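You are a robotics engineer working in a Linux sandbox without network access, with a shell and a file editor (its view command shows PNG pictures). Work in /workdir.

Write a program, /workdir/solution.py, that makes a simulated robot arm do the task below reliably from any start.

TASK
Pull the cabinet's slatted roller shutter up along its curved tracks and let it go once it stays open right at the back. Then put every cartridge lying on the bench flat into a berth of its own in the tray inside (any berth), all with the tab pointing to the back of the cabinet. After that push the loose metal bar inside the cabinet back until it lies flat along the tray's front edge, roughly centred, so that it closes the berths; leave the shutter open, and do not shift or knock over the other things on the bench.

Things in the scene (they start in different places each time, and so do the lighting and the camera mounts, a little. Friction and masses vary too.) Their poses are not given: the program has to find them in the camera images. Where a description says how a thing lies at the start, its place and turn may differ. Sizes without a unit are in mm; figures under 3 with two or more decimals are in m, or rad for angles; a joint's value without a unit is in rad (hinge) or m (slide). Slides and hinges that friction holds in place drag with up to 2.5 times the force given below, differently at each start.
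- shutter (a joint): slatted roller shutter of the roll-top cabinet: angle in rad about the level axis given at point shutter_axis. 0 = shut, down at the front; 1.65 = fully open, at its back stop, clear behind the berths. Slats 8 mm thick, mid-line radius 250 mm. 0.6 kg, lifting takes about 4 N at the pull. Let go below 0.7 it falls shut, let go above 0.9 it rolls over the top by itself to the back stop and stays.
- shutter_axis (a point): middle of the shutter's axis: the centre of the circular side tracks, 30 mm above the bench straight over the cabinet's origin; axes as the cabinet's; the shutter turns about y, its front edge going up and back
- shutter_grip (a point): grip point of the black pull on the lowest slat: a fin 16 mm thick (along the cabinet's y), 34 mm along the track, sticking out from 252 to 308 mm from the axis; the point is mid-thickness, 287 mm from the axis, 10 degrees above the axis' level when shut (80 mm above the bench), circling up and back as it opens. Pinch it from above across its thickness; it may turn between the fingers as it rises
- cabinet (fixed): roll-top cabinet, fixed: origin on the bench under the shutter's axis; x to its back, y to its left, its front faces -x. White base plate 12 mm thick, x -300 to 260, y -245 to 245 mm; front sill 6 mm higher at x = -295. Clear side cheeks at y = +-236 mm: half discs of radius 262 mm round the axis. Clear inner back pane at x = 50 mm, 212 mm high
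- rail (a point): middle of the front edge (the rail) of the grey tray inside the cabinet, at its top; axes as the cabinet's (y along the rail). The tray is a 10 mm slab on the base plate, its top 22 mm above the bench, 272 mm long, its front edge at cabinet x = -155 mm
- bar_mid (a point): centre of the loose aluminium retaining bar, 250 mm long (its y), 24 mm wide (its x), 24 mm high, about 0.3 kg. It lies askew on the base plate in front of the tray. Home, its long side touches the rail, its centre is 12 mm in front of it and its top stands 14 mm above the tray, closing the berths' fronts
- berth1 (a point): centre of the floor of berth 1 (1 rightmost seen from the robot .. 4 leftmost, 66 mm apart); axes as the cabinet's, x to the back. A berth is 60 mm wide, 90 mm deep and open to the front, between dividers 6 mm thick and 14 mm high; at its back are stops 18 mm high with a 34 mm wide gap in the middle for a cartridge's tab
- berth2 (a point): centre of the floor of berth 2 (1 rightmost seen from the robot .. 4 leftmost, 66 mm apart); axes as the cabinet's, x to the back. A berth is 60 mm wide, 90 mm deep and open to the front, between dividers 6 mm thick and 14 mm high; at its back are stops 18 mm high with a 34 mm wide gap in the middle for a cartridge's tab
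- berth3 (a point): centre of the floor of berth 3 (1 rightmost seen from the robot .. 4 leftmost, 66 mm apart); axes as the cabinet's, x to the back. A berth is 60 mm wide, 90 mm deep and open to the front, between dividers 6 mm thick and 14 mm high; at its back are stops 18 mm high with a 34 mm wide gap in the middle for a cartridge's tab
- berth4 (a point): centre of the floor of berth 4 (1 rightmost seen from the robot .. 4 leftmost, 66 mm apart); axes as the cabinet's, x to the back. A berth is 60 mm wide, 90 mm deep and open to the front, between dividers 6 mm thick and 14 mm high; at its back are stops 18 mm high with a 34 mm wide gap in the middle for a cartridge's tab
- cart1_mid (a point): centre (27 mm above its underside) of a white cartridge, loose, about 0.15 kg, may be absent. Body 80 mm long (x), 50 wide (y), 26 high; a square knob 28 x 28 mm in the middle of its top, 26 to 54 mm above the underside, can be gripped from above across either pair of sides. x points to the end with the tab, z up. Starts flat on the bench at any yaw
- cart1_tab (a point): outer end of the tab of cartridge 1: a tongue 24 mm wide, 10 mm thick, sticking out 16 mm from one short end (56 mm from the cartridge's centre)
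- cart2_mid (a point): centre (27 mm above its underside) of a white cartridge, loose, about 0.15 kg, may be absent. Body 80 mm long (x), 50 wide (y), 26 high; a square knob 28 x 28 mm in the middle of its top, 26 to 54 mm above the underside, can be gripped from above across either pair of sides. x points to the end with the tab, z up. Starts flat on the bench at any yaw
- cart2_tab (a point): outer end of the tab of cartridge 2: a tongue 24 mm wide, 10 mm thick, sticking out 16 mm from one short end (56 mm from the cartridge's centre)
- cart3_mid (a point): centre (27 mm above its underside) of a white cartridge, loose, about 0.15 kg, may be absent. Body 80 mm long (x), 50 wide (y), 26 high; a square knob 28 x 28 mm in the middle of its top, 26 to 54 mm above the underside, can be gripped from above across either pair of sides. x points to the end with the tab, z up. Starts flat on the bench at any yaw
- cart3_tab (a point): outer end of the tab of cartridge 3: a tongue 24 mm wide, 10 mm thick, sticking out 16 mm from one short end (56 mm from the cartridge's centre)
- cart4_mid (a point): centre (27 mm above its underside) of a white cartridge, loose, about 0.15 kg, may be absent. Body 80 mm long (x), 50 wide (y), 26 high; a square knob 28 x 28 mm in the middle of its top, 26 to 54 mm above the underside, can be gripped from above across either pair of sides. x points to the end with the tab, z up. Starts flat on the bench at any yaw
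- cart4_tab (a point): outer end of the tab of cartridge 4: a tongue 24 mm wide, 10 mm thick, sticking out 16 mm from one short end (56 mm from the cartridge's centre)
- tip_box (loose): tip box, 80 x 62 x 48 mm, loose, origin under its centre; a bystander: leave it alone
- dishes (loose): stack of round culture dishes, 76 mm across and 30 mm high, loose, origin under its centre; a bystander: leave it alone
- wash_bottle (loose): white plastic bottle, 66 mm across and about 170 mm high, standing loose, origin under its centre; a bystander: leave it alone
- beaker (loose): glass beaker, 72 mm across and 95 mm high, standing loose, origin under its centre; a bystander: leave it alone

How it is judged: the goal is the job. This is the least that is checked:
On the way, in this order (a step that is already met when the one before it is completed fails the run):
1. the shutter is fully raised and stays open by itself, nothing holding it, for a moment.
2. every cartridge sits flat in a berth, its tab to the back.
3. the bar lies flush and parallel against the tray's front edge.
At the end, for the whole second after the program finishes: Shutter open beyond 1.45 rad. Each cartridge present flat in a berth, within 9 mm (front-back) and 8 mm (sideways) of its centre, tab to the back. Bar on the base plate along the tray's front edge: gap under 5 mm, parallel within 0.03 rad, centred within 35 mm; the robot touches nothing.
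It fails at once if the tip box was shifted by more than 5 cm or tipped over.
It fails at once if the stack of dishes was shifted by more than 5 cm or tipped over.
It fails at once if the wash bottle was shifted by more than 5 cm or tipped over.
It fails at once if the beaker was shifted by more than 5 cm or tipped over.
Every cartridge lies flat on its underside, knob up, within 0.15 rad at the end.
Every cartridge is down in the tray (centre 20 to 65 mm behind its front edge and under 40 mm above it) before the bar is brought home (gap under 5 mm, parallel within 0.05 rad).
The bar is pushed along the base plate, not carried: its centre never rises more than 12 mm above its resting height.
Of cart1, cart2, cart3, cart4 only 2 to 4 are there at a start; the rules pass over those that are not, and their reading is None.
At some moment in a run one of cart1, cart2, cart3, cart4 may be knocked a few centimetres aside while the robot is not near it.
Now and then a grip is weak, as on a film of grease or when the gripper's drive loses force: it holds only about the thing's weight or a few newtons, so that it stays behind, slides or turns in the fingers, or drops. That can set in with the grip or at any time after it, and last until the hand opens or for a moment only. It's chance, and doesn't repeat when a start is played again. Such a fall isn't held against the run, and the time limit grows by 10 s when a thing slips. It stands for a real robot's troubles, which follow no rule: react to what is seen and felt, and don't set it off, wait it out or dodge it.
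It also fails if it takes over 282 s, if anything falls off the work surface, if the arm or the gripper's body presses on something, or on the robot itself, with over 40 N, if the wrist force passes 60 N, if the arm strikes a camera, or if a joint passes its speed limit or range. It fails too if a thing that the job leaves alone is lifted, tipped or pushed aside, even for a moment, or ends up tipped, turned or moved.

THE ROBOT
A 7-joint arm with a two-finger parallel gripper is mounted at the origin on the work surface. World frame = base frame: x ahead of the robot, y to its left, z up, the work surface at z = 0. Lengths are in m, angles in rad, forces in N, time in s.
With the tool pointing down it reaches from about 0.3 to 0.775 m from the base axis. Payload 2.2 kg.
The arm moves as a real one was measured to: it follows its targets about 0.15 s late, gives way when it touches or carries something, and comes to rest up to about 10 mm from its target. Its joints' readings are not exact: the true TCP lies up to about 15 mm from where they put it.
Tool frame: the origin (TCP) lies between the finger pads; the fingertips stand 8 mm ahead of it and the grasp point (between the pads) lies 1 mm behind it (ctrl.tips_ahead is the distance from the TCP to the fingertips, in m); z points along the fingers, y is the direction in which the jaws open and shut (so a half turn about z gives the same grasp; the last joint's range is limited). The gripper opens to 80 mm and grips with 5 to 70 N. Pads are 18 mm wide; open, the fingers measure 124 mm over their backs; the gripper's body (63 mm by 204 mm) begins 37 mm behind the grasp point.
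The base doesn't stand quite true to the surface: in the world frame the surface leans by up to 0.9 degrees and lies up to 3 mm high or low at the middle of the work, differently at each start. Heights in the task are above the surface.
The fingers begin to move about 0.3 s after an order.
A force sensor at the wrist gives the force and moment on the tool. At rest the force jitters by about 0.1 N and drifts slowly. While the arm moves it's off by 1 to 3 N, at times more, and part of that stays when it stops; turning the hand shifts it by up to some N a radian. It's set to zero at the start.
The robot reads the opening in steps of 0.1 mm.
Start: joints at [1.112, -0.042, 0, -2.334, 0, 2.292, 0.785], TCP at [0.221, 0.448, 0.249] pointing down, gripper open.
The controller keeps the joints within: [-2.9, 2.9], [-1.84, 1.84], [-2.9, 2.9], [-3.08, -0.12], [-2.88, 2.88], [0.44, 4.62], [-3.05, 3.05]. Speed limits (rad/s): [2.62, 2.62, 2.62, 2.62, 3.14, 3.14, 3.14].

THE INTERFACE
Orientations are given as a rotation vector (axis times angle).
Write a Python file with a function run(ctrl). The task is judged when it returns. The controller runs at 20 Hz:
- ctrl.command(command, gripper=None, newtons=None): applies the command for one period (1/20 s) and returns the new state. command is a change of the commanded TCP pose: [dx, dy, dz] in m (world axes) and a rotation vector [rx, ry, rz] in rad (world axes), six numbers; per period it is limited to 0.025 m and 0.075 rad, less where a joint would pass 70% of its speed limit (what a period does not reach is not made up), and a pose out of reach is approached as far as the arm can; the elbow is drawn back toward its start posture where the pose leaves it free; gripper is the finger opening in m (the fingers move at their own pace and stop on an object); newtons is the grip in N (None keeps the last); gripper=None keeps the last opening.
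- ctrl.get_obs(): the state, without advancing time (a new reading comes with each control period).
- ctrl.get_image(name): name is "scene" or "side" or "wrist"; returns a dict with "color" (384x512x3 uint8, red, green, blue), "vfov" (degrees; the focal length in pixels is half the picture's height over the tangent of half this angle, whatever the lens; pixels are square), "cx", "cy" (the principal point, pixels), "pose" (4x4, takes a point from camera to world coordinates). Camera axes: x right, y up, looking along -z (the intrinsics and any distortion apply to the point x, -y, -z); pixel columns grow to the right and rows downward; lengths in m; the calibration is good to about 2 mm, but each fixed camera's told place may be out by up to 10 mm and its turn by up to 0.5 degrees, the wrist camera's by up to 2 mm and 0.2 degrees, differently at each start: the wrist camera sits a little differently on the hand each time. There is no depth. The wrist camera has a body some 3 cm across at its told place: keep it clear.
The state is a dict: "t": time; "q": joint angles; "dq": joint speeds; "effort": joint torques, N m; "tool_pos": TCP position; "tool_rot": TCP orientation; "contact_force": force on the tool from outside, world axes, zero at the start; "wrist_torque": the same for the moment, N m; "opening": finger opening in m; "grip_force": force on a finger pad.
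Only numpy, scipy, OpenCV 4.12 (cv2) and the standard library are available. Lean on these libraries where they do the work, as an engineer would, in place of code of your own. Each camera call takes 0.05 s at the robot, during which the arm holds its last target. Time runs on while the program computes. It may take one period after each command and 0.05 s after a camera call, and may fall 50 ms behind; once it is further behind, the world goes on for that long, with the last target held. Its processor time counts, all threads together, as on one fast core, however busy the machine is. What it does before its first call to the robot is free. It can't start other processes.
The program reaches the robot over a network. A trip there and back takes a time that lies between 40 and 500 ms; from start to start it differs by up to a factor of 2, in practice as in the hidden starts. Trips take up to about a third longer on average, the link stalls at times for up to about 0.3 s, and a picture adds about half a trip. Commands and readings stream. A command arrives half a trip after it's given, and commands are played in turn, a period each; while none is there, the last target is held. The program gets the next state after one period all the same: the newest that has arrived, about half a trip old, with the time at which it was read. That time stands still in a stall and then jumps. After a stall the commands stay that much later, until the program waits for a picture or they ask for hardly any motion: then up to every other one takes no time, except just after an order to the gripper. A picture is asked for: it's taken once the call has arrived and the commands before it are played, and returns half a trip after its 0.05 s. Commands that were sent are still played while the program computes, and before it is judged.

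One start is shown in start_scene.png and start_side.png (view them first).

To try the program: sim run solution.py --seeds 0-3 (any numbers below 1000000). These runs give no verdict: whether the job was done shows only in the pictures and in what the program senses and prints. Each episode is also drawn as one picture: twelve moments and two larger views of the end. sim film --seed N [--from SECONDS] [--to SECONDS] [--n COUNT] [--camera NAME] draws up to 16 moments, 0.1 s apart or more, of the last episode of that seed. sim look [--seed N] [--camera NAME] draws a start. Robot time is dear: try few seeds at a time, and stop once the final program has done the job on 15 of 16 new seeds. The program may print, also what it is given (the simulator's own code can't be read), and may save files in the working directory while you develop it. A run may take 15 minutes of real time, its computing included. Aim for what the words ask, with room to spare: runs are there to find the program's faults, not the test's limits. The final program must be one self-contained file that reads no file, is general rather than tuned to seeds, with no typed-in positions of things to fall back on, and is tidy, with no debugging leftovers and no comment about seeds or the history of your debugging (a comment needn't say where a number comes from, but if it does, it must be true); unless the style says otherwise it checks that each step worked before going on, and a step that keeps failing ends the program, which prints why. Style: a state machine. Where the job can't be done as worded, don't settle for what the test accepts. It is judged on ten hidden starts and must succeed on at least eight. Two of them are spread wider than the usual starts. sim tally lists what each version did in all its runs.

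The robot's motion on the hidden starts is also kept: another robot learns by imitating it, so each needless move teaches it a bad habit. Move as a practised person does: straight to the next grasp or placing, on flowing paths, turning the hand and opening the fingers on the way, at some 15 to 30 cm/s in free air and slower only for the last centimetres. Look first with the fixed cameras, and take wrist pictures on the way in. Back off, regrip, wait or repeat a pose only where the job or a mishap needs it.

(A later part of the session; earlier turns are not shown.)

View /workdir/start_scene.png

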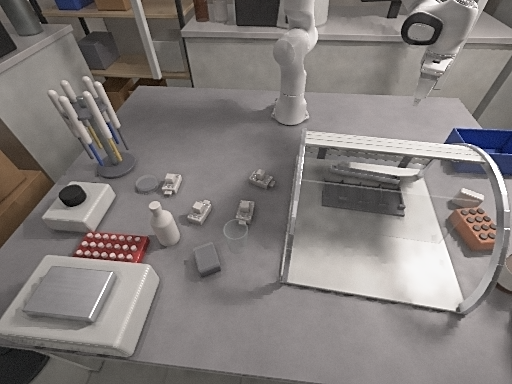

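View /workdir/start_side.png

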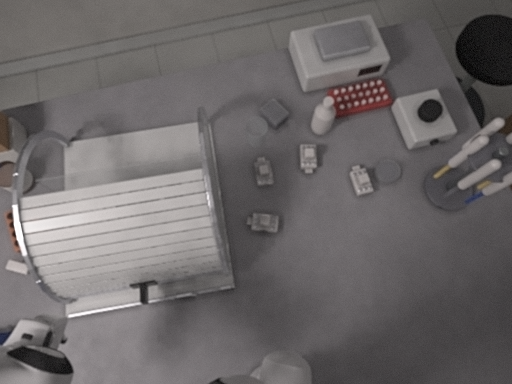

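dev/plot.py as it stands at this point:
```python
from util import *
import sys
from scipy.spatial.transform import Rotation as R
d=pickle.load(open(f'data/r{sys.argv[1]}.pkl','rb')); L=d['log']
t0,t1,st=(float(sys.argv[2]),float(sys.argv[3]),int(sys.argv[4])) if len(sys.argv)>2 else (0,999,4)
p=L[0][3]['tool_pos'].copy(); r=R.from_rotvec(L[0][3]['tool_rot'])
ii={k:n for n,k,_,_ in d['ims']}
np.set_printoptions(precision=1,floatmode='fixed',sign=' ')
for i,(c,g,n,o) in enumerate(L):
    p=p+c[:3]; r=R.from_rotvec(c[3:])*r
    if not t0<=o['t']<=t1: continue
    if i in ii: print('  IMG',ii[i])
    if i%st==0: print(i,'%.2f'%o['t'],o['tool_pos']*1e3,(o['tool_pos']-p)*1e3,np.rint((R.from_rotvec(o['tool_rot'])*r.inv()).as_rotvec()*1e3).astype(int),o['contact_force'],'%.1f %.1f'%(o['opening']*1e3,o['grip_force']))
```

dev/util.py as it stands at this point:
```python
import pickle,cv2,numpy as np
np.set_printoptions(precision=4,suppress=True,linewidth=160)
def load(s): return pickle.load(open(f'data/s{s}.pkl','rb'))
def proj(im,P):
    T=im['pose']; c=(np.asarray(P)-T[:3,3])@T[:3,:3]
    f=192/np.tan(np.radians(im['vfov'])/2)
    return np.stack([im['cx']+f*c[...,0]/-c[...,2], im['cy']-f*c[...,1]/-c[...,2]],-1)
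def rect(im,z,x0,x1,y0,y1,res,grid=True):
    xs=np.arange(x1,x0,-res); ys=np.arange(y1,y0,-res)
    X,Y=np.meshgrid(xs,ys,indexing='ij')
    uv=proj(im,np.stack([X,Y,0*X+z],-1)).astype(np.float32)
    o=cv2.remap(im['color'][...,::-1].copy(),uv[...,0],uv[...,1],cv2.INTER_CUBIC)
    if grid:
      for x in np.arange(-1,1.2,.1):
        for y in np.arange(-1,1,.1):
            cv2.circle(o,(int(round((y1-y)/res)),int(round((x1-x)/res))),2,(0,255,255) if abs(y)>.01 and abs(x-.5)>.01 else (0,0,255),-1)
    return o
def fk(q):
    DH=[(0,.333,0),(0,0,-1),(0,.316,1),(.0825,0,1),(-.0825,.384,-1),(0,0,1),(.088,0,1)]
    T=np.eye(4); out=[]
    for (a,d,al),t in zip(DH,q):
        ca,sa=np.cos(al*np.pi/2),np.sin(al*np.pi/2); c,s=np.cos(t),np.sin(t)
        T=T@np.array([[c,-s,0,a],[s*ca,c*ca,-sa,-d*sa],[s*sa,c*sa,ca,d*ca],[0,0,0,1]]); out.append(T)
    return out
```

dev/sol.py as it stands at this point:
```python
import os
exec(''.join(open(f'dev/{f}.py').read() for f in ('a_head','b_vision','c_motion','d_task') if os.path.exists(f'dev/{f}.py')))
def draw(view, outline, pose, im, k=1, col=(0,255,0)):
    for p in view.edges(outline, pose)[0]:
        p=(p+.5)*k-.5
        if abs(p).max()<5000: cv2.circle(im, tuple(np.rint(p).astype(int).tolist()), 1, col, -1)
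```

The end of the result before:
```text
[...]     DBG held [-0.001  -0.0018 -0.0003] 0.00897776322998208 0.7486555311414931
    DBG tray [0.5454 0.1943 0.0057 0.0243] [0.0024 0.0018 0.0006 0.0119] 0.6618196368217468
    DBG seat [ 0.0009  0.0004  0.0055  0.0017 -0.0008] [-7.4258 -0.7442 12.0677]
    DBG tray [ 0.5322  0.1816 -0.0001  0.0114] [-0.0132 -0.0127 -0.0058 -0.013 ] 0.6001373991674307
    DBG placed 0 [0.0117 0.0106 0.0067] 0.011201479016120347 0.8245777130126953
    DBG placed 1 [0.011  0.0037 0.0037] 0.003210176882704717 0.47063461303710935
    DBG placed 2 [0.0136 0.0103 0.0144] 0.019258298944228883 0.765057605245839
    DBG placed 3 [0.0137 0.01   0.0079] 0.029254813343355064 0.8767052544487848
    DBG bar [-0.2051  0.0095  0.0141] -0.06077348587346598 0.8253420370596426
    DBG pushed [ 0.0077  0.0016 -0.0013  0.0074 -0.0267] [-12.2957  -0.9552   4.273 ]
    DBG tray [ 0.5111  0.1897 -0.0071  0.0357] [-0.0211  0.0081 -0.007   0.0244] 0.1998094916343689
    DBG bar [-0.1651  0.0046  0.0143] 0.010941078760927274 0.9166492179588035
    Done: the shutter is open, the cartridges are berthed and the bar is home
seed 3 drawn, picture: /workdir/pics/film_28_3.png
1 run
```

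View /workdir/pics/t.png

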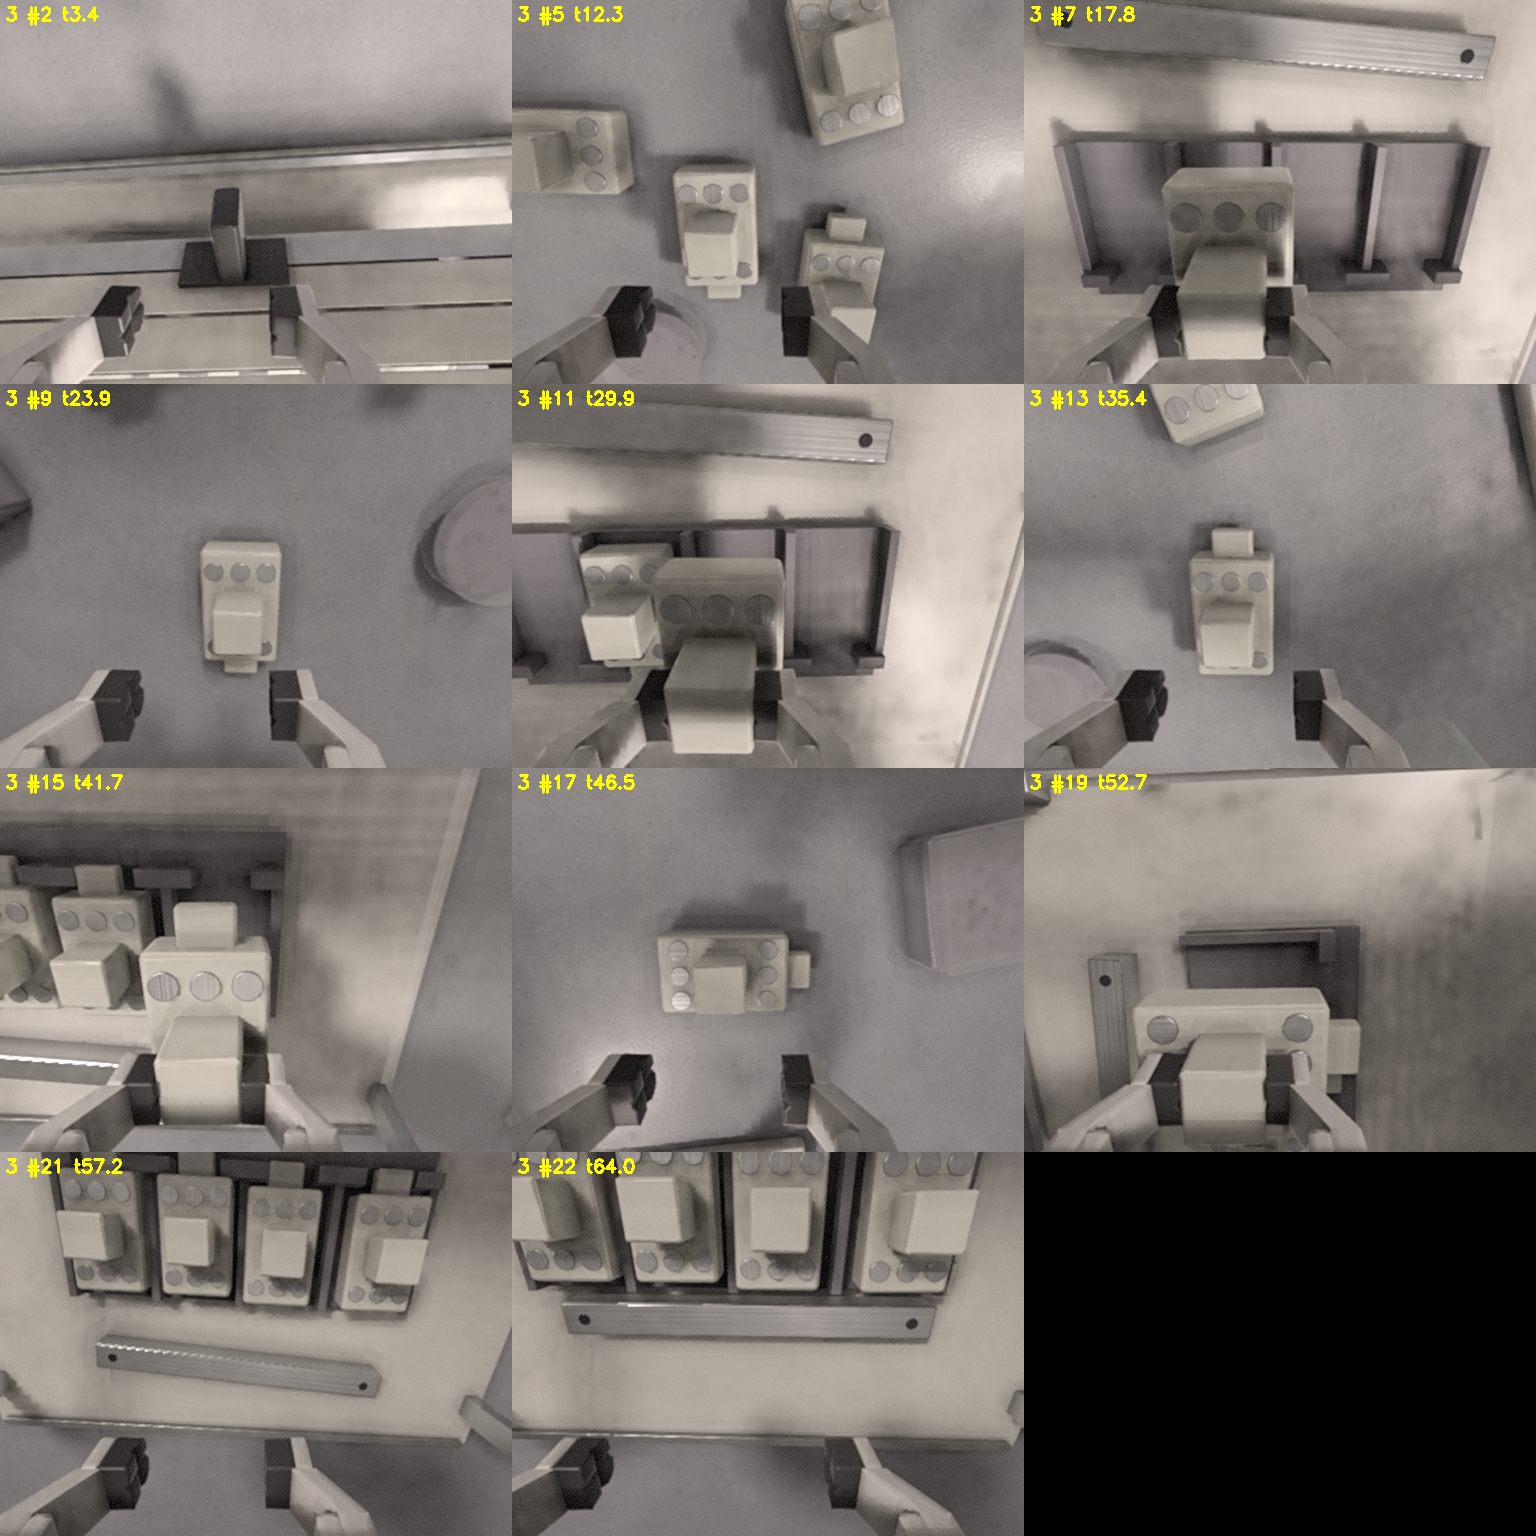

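```bash
cd /workdir; python3 dev/plot.py 3 12 14.8 2;python3 dev/plot.py 3 29.6 32.5 2; python3 dev/plot.py 3 57 65 3
cat > dev/t8.py <<'E'
from util import *
from sol import *
I=pickle.load(open('data/r3.pkl','rb'))['ims']; o=[]
for k,y in ((5,-.35),(9,-1.96),(13,2.71),(17,-3.2)):
    v=View(I[k][2]); t,_=v.tool_frame(); p,m=v.find(CARTRIDGE,np.array([t[0],t[1],0,y]),.025,.15,.002)[0]
    X,Y=np.meshgrid(np.arange(-.05,.07,.0002),np.arange(-.035,.035,.0002))
    uv=v.project(to_world(p,np.stack([X,Y,0*X+.026],-1))).astype(np.float32)
    im=cv2.remap(I[k][2]['color'][...,::-1].copy(),uv[...,0],uv[...,1],2)
    for x in range(0,600,25):
        for y in range(0,350,25): cv2.circle(im,(x,y),1,(0,0,255) if x==250 or y==175 else (0,255,255),-1)
    o.append(im)
cv2.imwrite('pics/t.png',np.vstack([np.hstack(o[:2]),np.hstack(o[2:])]))
def beak(view,eps,kg,sig,calm):
    step, pad = 0.002, 20
    size = np.rint((WORKSPACE_HIGH - WORKSPACE_LOW) / step).astype(int)
    flat = view.plan(view.grey, WORKSPACE_LOW - pad * step, size + 2 * pad, step, 0.095)
    flat = cv2.GaussianBlur(flat, (0, 0), sig)
    xx, xy, yy = (cv2.patchNaNs(cv2.Sobel(flat, -1, *order, scale=-0.25), 0) for order in ((0, 2), (1, 1), (2, 0)))
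    e=xx*xx+2*xy*xy+yy*yy
    norm = np.sqrt(e+eps**2)*(1+cv2.blur(e,(kg,kg))/calm**2)
    xx, xy, yy = xx / norm, xy / norm, yy / norm
    total = np.zeros(size, np.float32)
    for angle in np.arange(24) * np.pi / 24:
        c, s = math.cos(angle), math.sin(angle)
        ridge = c * c * xx + 2 * c * s * xy + s * s * yy
        ridge -= (xx + yy - ridge)
        for radius in (0.0355 / step, -0.0355 / step):
            i, j = pad + round(radius * c), pad + round(radius * s)
            total += ridge[i:i + size[0], j:j + size[1]]
    return total
VV=[[View(load(s)[n]) for n in ('side','scene')] for s in range(24)]
for par in ((.006,11,1,.03),(.006,11,1,.02),(.01,11,1,.02),(.004,11,1,.03),(.006,21,1,.02),(.006,11,1.3,.015),(.01,11,.8,.03)):
    R=[];P=[]
    for V in VV:
        sl=cv2.getStructuringElement(2,(15,15)); T=cv2.GaussianBlur(sum(cv2.dilate(beak(v,*par),sl) for v in V),(0,0),1.5)
        W=T[310:380,245:310]; i,j=np.add(np.unravel_index(W.argmax(),W.shape),(310,245)); m=T[i,j]; cv2.circle(T,(int(j),int(i)),20,0,-1); R.append(m/T.max()); P.append(WORKSPACE_LOW+.002*np.array([i,j]))
    print(par,np.round(np.sort(R)[:8],2),np.argsort(R)[:3])
print(np.array(P).T)
E
python3 dev/t8.py
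```

View /workdir/pics/t.png

```text
206 12.01 [ 498.6 -278.7  139.9] [-11.8  21.0  27.2] [-9 23 -8] [ 0.1 -0.8 -2.2] 48.0 0.0
  IMG wrist
208 12.37 [ 504.8 -296.0  111.7] [-6.4  4.2  1.2] [-4 29 -8] [-0.3  0.0 -0.8] 48.0 0.0
210 12.47 [ 506.2 -295.8  112.4] [-5.3  8.6  9.2] [ -2  33 -12] [-0.5 -0.2 -0.1] 48.0 0.0
212 12.57 [ 506.5 -296.1  112.6] [-5.3 13.3 18.7] [ -1  38 -20] [-0.5  0.1 -0.0] 48.0 0.0
214 12.67 [ 506.3 -297.5  110.8] [-5.6 15.2 24.5] [  1  40 -23] [-0.1  0.7  1.0] 48.0 0.0
216 12.78 [ 504.7 -301.9  103.1] [-7.5 11.3 22.9] [  0  39 -18] [ 0.0 -0.0 -0.0] 48.0 0.0
218 12.87 [ 503.3 -306.3   93.7] [-9.4  6.9 18.0] [ -1  39 -14] [-0.8 -0.4 -0.8] 48.0 0.0
220 12.97 [ 503.4 -309.1   85.0] [-9.9  4.1 12.0] [ -2  38 -11] [ 0.7 -0.3 -0.5] 48.0 0.0
222 13.07 [ 505.0 -309.2   79.1] [-9.0  4.1 12.9] [-2 36 -9] [-0.3 -0.2 -0.4] 48.0 0.0
224 13.17 [ 506.8 -308.4   75.7] [-7.7  5.3 16.8] [-1 34 -7] [-0.3  0.1 -0.5] 48.0 0.0
226 13.27 [ 507.8 -307.9   73.3] [-6.8  6.2 20.2] [ 0 31 -6] [-0.7 -0.5 -0.3] 48.0 0.0
228 13.37 [ 507.8 -307.8   68.5] [-6.7  7.0 19.4] [ 2 29 -7] [-0.1 -0.6  1.4] 48.0 0.0
230 13.47 [ 507.4 -308.0   60.6] [-7.1  7.2 13.9] [ 3 28 -8] [ 0.3 -0.1 -0.2] 48.0 0.0
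232 13.57 [ 507.5 -308.6   54.3] [-7.0  7.1  7.9] [ 4 26 -9] [-1.3 -0.2 -1.8] 48.0 0.0
234 13.67 [ 508.1 -309.4   49.7] [-6.4  6.7  3.3] [  5  24 -10] [-0.5 -0.3 -0.6] 48.0 0.0
  IMG side
236 13.99 [ 510.3 -311.3   48.7] [-4.2  5.1  2.3] [  8  17 -14] [-0.5 -0.2  0.0] 45.8 0.0
238 14.10 [ 510.3 -311.2   48.7] [-4.2  5.1  2.3] [  8  17 -14] [-0.6  0.1 -0.1] 36.4 0.0
240 14.20 [ 510.4 -311.2   48.7] [-4.1  5.2  2.3] [  9  17 -14] [-0.4  0.1 -1.0] 27.8 39.9
242 14.30 [ 510.5 -311.2   48.7] [-3.7  5.1 -0.2] [ 10  15 -15] [-1.0  0.3  1.4] 27.8 39.9
244 14.40 [ 510.6 -311.3   48.7] [-2.9  4.9 -6.2] [ 13  11 -17] [-1.1  0.2  1.2] 27.8 39.9
246 14.50 [ 510.7 -311.4   48.8] [ -2.1   4.7 -19.4] [ 16   8 -17] [-0.6  0.2 -1.0] 27.8 39.9
248 14.59 [ 511.1 -311.8   49.1] [ -1.1   4.3 -37.9] [ 16   5 -14] [-0.7  0.1 -2.3] 27.8 39.9
250 14.69 [ 513.3 -313.4   52.2] [  4.9   0.8 -51.2] [11 -1 -8] [-0.9 -0.1 -4.0] 27.8 39.9
252 14.78 [ 517.2 -315.5   62.1] [ 20.8  -9.0 -53.1] [  2 -14  -1] [-0.3 -0.5 -3.8] 27.8 39.9
524 29.67 [ 563.1  219.3  149.3] [-20.1  -4.1  10.2] [ 35 -23 -26] [ 1.1  0.5 -2.9] 27.8 39.8
  IMG wrist
526 29.98 [ 580.7  225.2  135.1] [-3.0  1.5 -0.0] [ 29  -8 -23] [-0.1 -0.1 -2.0] 27.8 39.8
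528 30.07 [ 581.0  225.8  135.9] [-3.6  1.4  9.6] [ 30  -8 -25] [-0.2  0.2 -1.6] 27.8 39.8
530 30.18 [ 580.9  225.5  135.6] [-4.6  0.6 18.4] [ 30  -8 -26] [-0.1 -0.3 -0.8] 27.8 39.8
532 30.27 [ 580.1  224.9  132.2] [-6.1 -0.3 22.8] [ 27  -5 -27] [-0.9  0.1 -0.7] 27.8 39.8
534 30.37 [ 578.2  224.3  124.2] [-8.7 -1.2 21.1] [ 21   6 -26] [-0.7 -0.7 -0.8] 27.8 39.8
536 30.48 [ 577.0  224.1  113.9] [-10.8  -1.8  15.4] [ 14  20 -25] [-0.1 -0.8 -2.8] 27.8 39.8
538 30.58 [ 577.5  224.2  105.2] [-11.5  -2.3   9.6] [  7  31 -24] [ 0.1 -0.8 -2.0] 27.8 39.8
540 30.68 [ 579.1  224.6   99.5] [-11.2  -2.5   4.8] [  3  35 -23] [ 0.1 -0.0 -2.2] 27.8 39.8
542 30.77 [ 580.6  224.9   96.3] [-10.7  -2.7   1.5] [  0  37 -21] [ 0.2 -0.4 -1.3] 27.8 39.8
544 30.88 [ 582.5  225.5   94.5] [-9.7 -2.7 -0.3] [ -4  37 -19] [ 0.3 -0.1 -1.8] 27.8 39.8
546 30.98 [ 583.9  226.0   94.4] [-8.7 -2.8 -0.3] [ -7  35 -17] [-0.2  0.0 -1.3] 27.8 39.8
548 31.07 [ 585.3  226.4   94.9] [-7.5 -2.7  4.8] [-11  31 -15] [ 0.5 -0.2 -1.5] 27.8 39.8
550 31.18 [ 586.3  226.7   95.1] [-6.5 -2.7 12.6] [-14  27 -12] [-0.4  0.2 -1.7] 27.8 39.8
552 31.28 [ 587.1  226.9   94.6] [-5.3 -2.8 18.0] [-18  23  -9] [-0.3  0.4 -1.2] 27.8 39.8
554 31.38 [ 587.3  226.9   91.0] [-4.7 -2.9 18.6] [-21  20  -7] [ 0.8  0.1 -1.4] 27.8 39.8
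556 31.48 [ 586.9  227.1   82.6] [-4.7 -2.9 12.5] [-21  20  -6] [-0.2  0.7 -2.2] 27.8 39.8
558 31.58 [ 586.4  227.3   74.6] [-4.9 -2.8  5.4] [-20  19  -5] [ 0.0 -0.6 -1.7] 27.8 39.8
560 31.67 [ 587.0  227.8   72.5] [-4.0 -2.4  3.8] [-18  15  -5] [ 0.2  0.3  1.5] 27.8 39.9
  IMG side
562 32.21 [ 587.0  228.5   71.4] [-4.0 -1.7  1.8] [-11  17 -10] [-0.5  0.0 -0.2] 38.6 0.0
564 32.31 [ 586.9  228.5   70.9] [-3.7 -1.5 -2.5] [-11  16  -9] [-0.2 -0.0 -0.2] 43.4 0.0
566 32.42 [ 587.0  228.5   70.9] [ -3.2  -1.4 -11.5] [-10  15  -9] [-0.3 -0.1  0.0] 44.0 0.0
  IMG wrist
1017 57.33 [ 513.2  197.0  190.1] [ 3.3  2.9 -2.5] [ 11   3  11] [-0.2  0.3 -0.1] 44.0 0.0
1020 57.48 [ 513.2  197.0  190.1] [ 11.4   4.0   9.1] [ 13   1  24] [ 0.3  0.3 -0.0] 44.0 0.0
1023 57.63 [ 510.1  195.7  187.0] [ 22.5   4.3  25.0] [ 12   7  39] [ 1.0 -0.2  0.0] 44.0 0.0
1026 57.77 [ 497.9  193.4  174.6] [ 26.0   2.7  32.0] [  4  28  44] [ 0.7 -0.1  0.7] 50.2 0.0
1029 57.92 [ 481.5  192.0  156.4] [ 24.5   1.9  33.3] [-1 38 43] [ 1.4  1.0  0.9] 64.7 0.0
1032 58.08 [ 464.6  191.1  137.0] [ 18.2   1.2  33.2] [-5 39 36] [-0.2 -0.4 -1.4] 78.1 0.0
1035 58.23 [ 449.8  190.2  118.1] [  6.2   0.3  31.0] [-8 37 24] [-1.2  0.4  1.3] 79.9 0.0
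1038 58.38 [ 439.7  189.3   99.7] [-4.0 -0.8 30.8] [-12  31  15] [-0.9 -0.6 -0.0] 80.0 0.0
1041 58.52 [ 438.0  188.4   85.2] [-6.7 -2.1 31.0] [-16  25  15] [ 0.1  0.0  0.2] 80.0 0.0
1044 58.67 [ 437.6  187.0   68.5] [-7.9 -3.8 25.4] [-20  19  17] [ 1.0 -0.2 -0.4] 80.0 0.0
1047 58.83 [ 437.8  186.7   55.3] [-9.2 -5.1 19.8] [-25  15  20] [ 0.2  0.5 -0.6] 80.0 0.0
1050 58.98 [ 439.5  187.6   48.3] [-9.0 -5.2 16.5] [-27  11  21] [ 0.2 -0.5  0.0] 80.0 0.0
1053 59.12 [ 440.4  188.3   40.8] [-11.1  -5.2   9.2] [-29   9  20] [-0.1 -0.3 -0.5] 80.0 0.0
1056 59.27 [ 442.4  189.4   35.2] [-15.2  -4.1   4.1] [-30   8  18] [ 0.4  0.1 -0.8] 80.0 0.0
1059 59.42 [ 445.8  190.7   34.1] [-21.1  -2.2   3.9] [-27   4  10] [-0.1  0.4  0.2] 80.0 0.0
1062 59.58 [ 451.9  191.0   35.2] [-25.8   1.4   6.0] [-22  -4 -17] [-0.6  0.2  0.0] 80.0 0.0
1065 59.73 [ 460.2  190.7   35.3] [-27.6   4.3   7.3] [-15 -14 -45] [-2.5  0.5  1.2] 80.0 0.7
1068 59.88 [ 471.2  188.8   34.4] [-22.6   4.3   7.4] [ -7 -27 -53] [-1.1  1.5  0.7] 80.0 0.4
1071 60.02 [ 481.7  185.3   32.9] [-15.9   2.1   6.6] [ -1 -35 -50] [-1.0  0.2  0.5] 80.0 0.4
1074 60.17 [ 489.8  183.0   31.0] [-8.4 -0.2  5.0] [  3 -34 -40] [-0.2  0.2  1.2] 80.0 0.4
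1077 60.33 [ 494.0  182.6   29.7] [-5.7 -0.6  3.7] [  3 -25 -29] [-0.2 -0.1  0.2] 80.0 0.4
1080 60.47 [ 495.1  182.9   28.9] [-6.1 -0.3  2.9] [  2 -19 -23] [-0.8 -0.2  0.5] 80.0 0.3
1083 60.62 [ 496.1  183.3   28.7] [-6.6  0.0  2.7] [  2 -17 -22] [-0.4 -0.1  0.4] 80.0 0.3
1086 60.76 [ 497.3  183.4   28.8] [-6.9  0.1  2.8] [  2 -16 -21] [-0.3 -0.1  0.5] 80.0 0.4
1089 60.93 [ 499.0  183.5   28.8] [-7.0  0.2  2.8] [  2 -16 -20] [-0.3  0.0  0.9] 80.0 0.4
1092 61.08 [ 500.4  183.5   28.8] [-8.5  0.2  2.8] [  2 -16 -20] [-0.4  0.2  0.9] 80.0 0.4
1095 61.23 [ 502.2  183.6   28.9] [-9.8  0.2  2.9] [  2 -16 -19] [-1.0 -0.2  0.5] 80.0 0.4
1098 61.38 [ 504.1  183.5   28.9] [-10.9   0.0   3.0] [  2 -16 -18] [-1.3 -0.2  0.6] 80.0 0.6
1101 61.53 [ 505.3  183.3   29.0] [-12.7  -0.1   3.1] [  1 -11 -14] [-3.8 -0.9  1.6] 80.0 2.0
1104 61.68 [ 505.6  183.2   29.2] [-15.2  -0.3   3.2] [ -1  -6 -10] [-5.8 -1.1  2.4] 80.0 3.1
1107 61.83 [ 506.0  183.1   29.3] [-16.5  -0.4   3.3] [-2 -1 -6] [-8.0 -1.2  3.1] 80.0 4.2
1110 61.98 [ 506.3  183.0   29.4] [-17.7  -0.5   3.4] [-3  4 -1] [-9.6 -1.3  3.6] 80.0 5.0
1113 62.12 [ 506.5  182.9   29.5] [-19.0  -0.6   3.5] [-4  8  2] [-10.8  -1.6   4.2] 80.0 5.6
1116 62.27 [ 506.7  182.9   29.5] [-20.3  -0.7   3.6] [-5 11  5] [-11.4  -1.8   4.3] 80.0 6.1
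1119 62.42 [ 506.8  182.8   29.6] [-21.6  -0.7   3.6] [-5 14  7] [-12.7  -1.7   4.8] 80.0 6.7
1122 62.57 [ 506.9  182.8   29.7] [-19.2  -0.9   3.8] [-6 14  6] [-14.2  -1.9   5.2] 80.0 7.2
1125 62.71 [ 506.9  182.8   29.7] [-7.9 -1.4  4.3] [-6  7  4] [-15.0  -1.9   5.4] 80.0 7.7
1128 62.88 [ 506.8  182.8   29.6] [ 6.4 -1.9  0.9] [-5 -5  0] [-13.0  -2.3   5.6] 79.9 6.7
1131 63.02 [ 506.2  182.9   29.3] [  6.8  -1.9 -21.5] [-5 -4  0] [-4.4 -2.1  4.9] 79.9 2.3
1134 63.17 [ 502.7  184.7   27.8] [  3.4  -0.1 -60.0] [-5  1  4] [-1.2  0.0  0.0] 80.0 0.0
1137 63.33 [ 505.1  188.0   35.0] [  5.8   3.2 -89.7] [ 1 -9  7] [ 0.2 -0.5 -1.8] 80.0 0.0
1140 63.48 [ 509.4  190.1   65.8] [ 10.1   5.3 -80.5] [  6 -14   6] [-1.0  0.2  0.2] 80.0 0.0
1143 63.62 [ 512.8  191.7  110.7] [ 13.4   6.9 -43.3] [ 13 -20   7] [ 0.3  1.1  0.7] 80.0 0.0
(0.006, 11, 1, 0.03) [0.86 0.88 0.92 0.97 0.98 1.02 1.04 1.07] [21  7 15]
(0.006, 11, 1, 0.02) [0.86 0.87 0.87 0.89 0.99 1.01 1.02 1.03] [ 1  7 21]
(0.01, 11, 1, 0.02) [0.86 0.88 0.93 1.06 1.07 1.07 1.08 1.13] [21  7 15]
(0.004, 11, 1, 0.03) [0.83 0.85 0.86 0.9  0.98 1.01 1.01 1.02] [ 1  7 21]
(0.006, 21, 1, 0.02) [0.87 0.87 0.94 0.97 1.06 1.06 1.06 1.11] [21  7  1]
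(0.006, 11, 1.3, 0.015) [0.88 0.91 0.92 1.03 1.12 1.13 1.17 1.18] [21 15  7]
(0.01, 11, 0.8, 0.03) [0.87 0.87 0.9  0.94 0.96 0.98 1.02 1.03] [21  7  1]
[[ 0.788  0.766  0.81   0.758  0.79   0.778  0.798  0.748  0.808  0.778  0.802  0.762  0.794  0.748  0.826  0.724  0.812  0.75   0.818  0.782  0.754  0.724
   0.816  0.764]
 [-0.204 -0.216 -0.212 -0.16  -0.144 -0.194 -0.236 -0.22  -0.166 -0.172 -0.214 -0.224 -0.166 -0.188 -0.198 -0.184 -0.236 -0.168 -0.156 -0.154 -0.18  -0.238
  -0.24  -0.172]]
```

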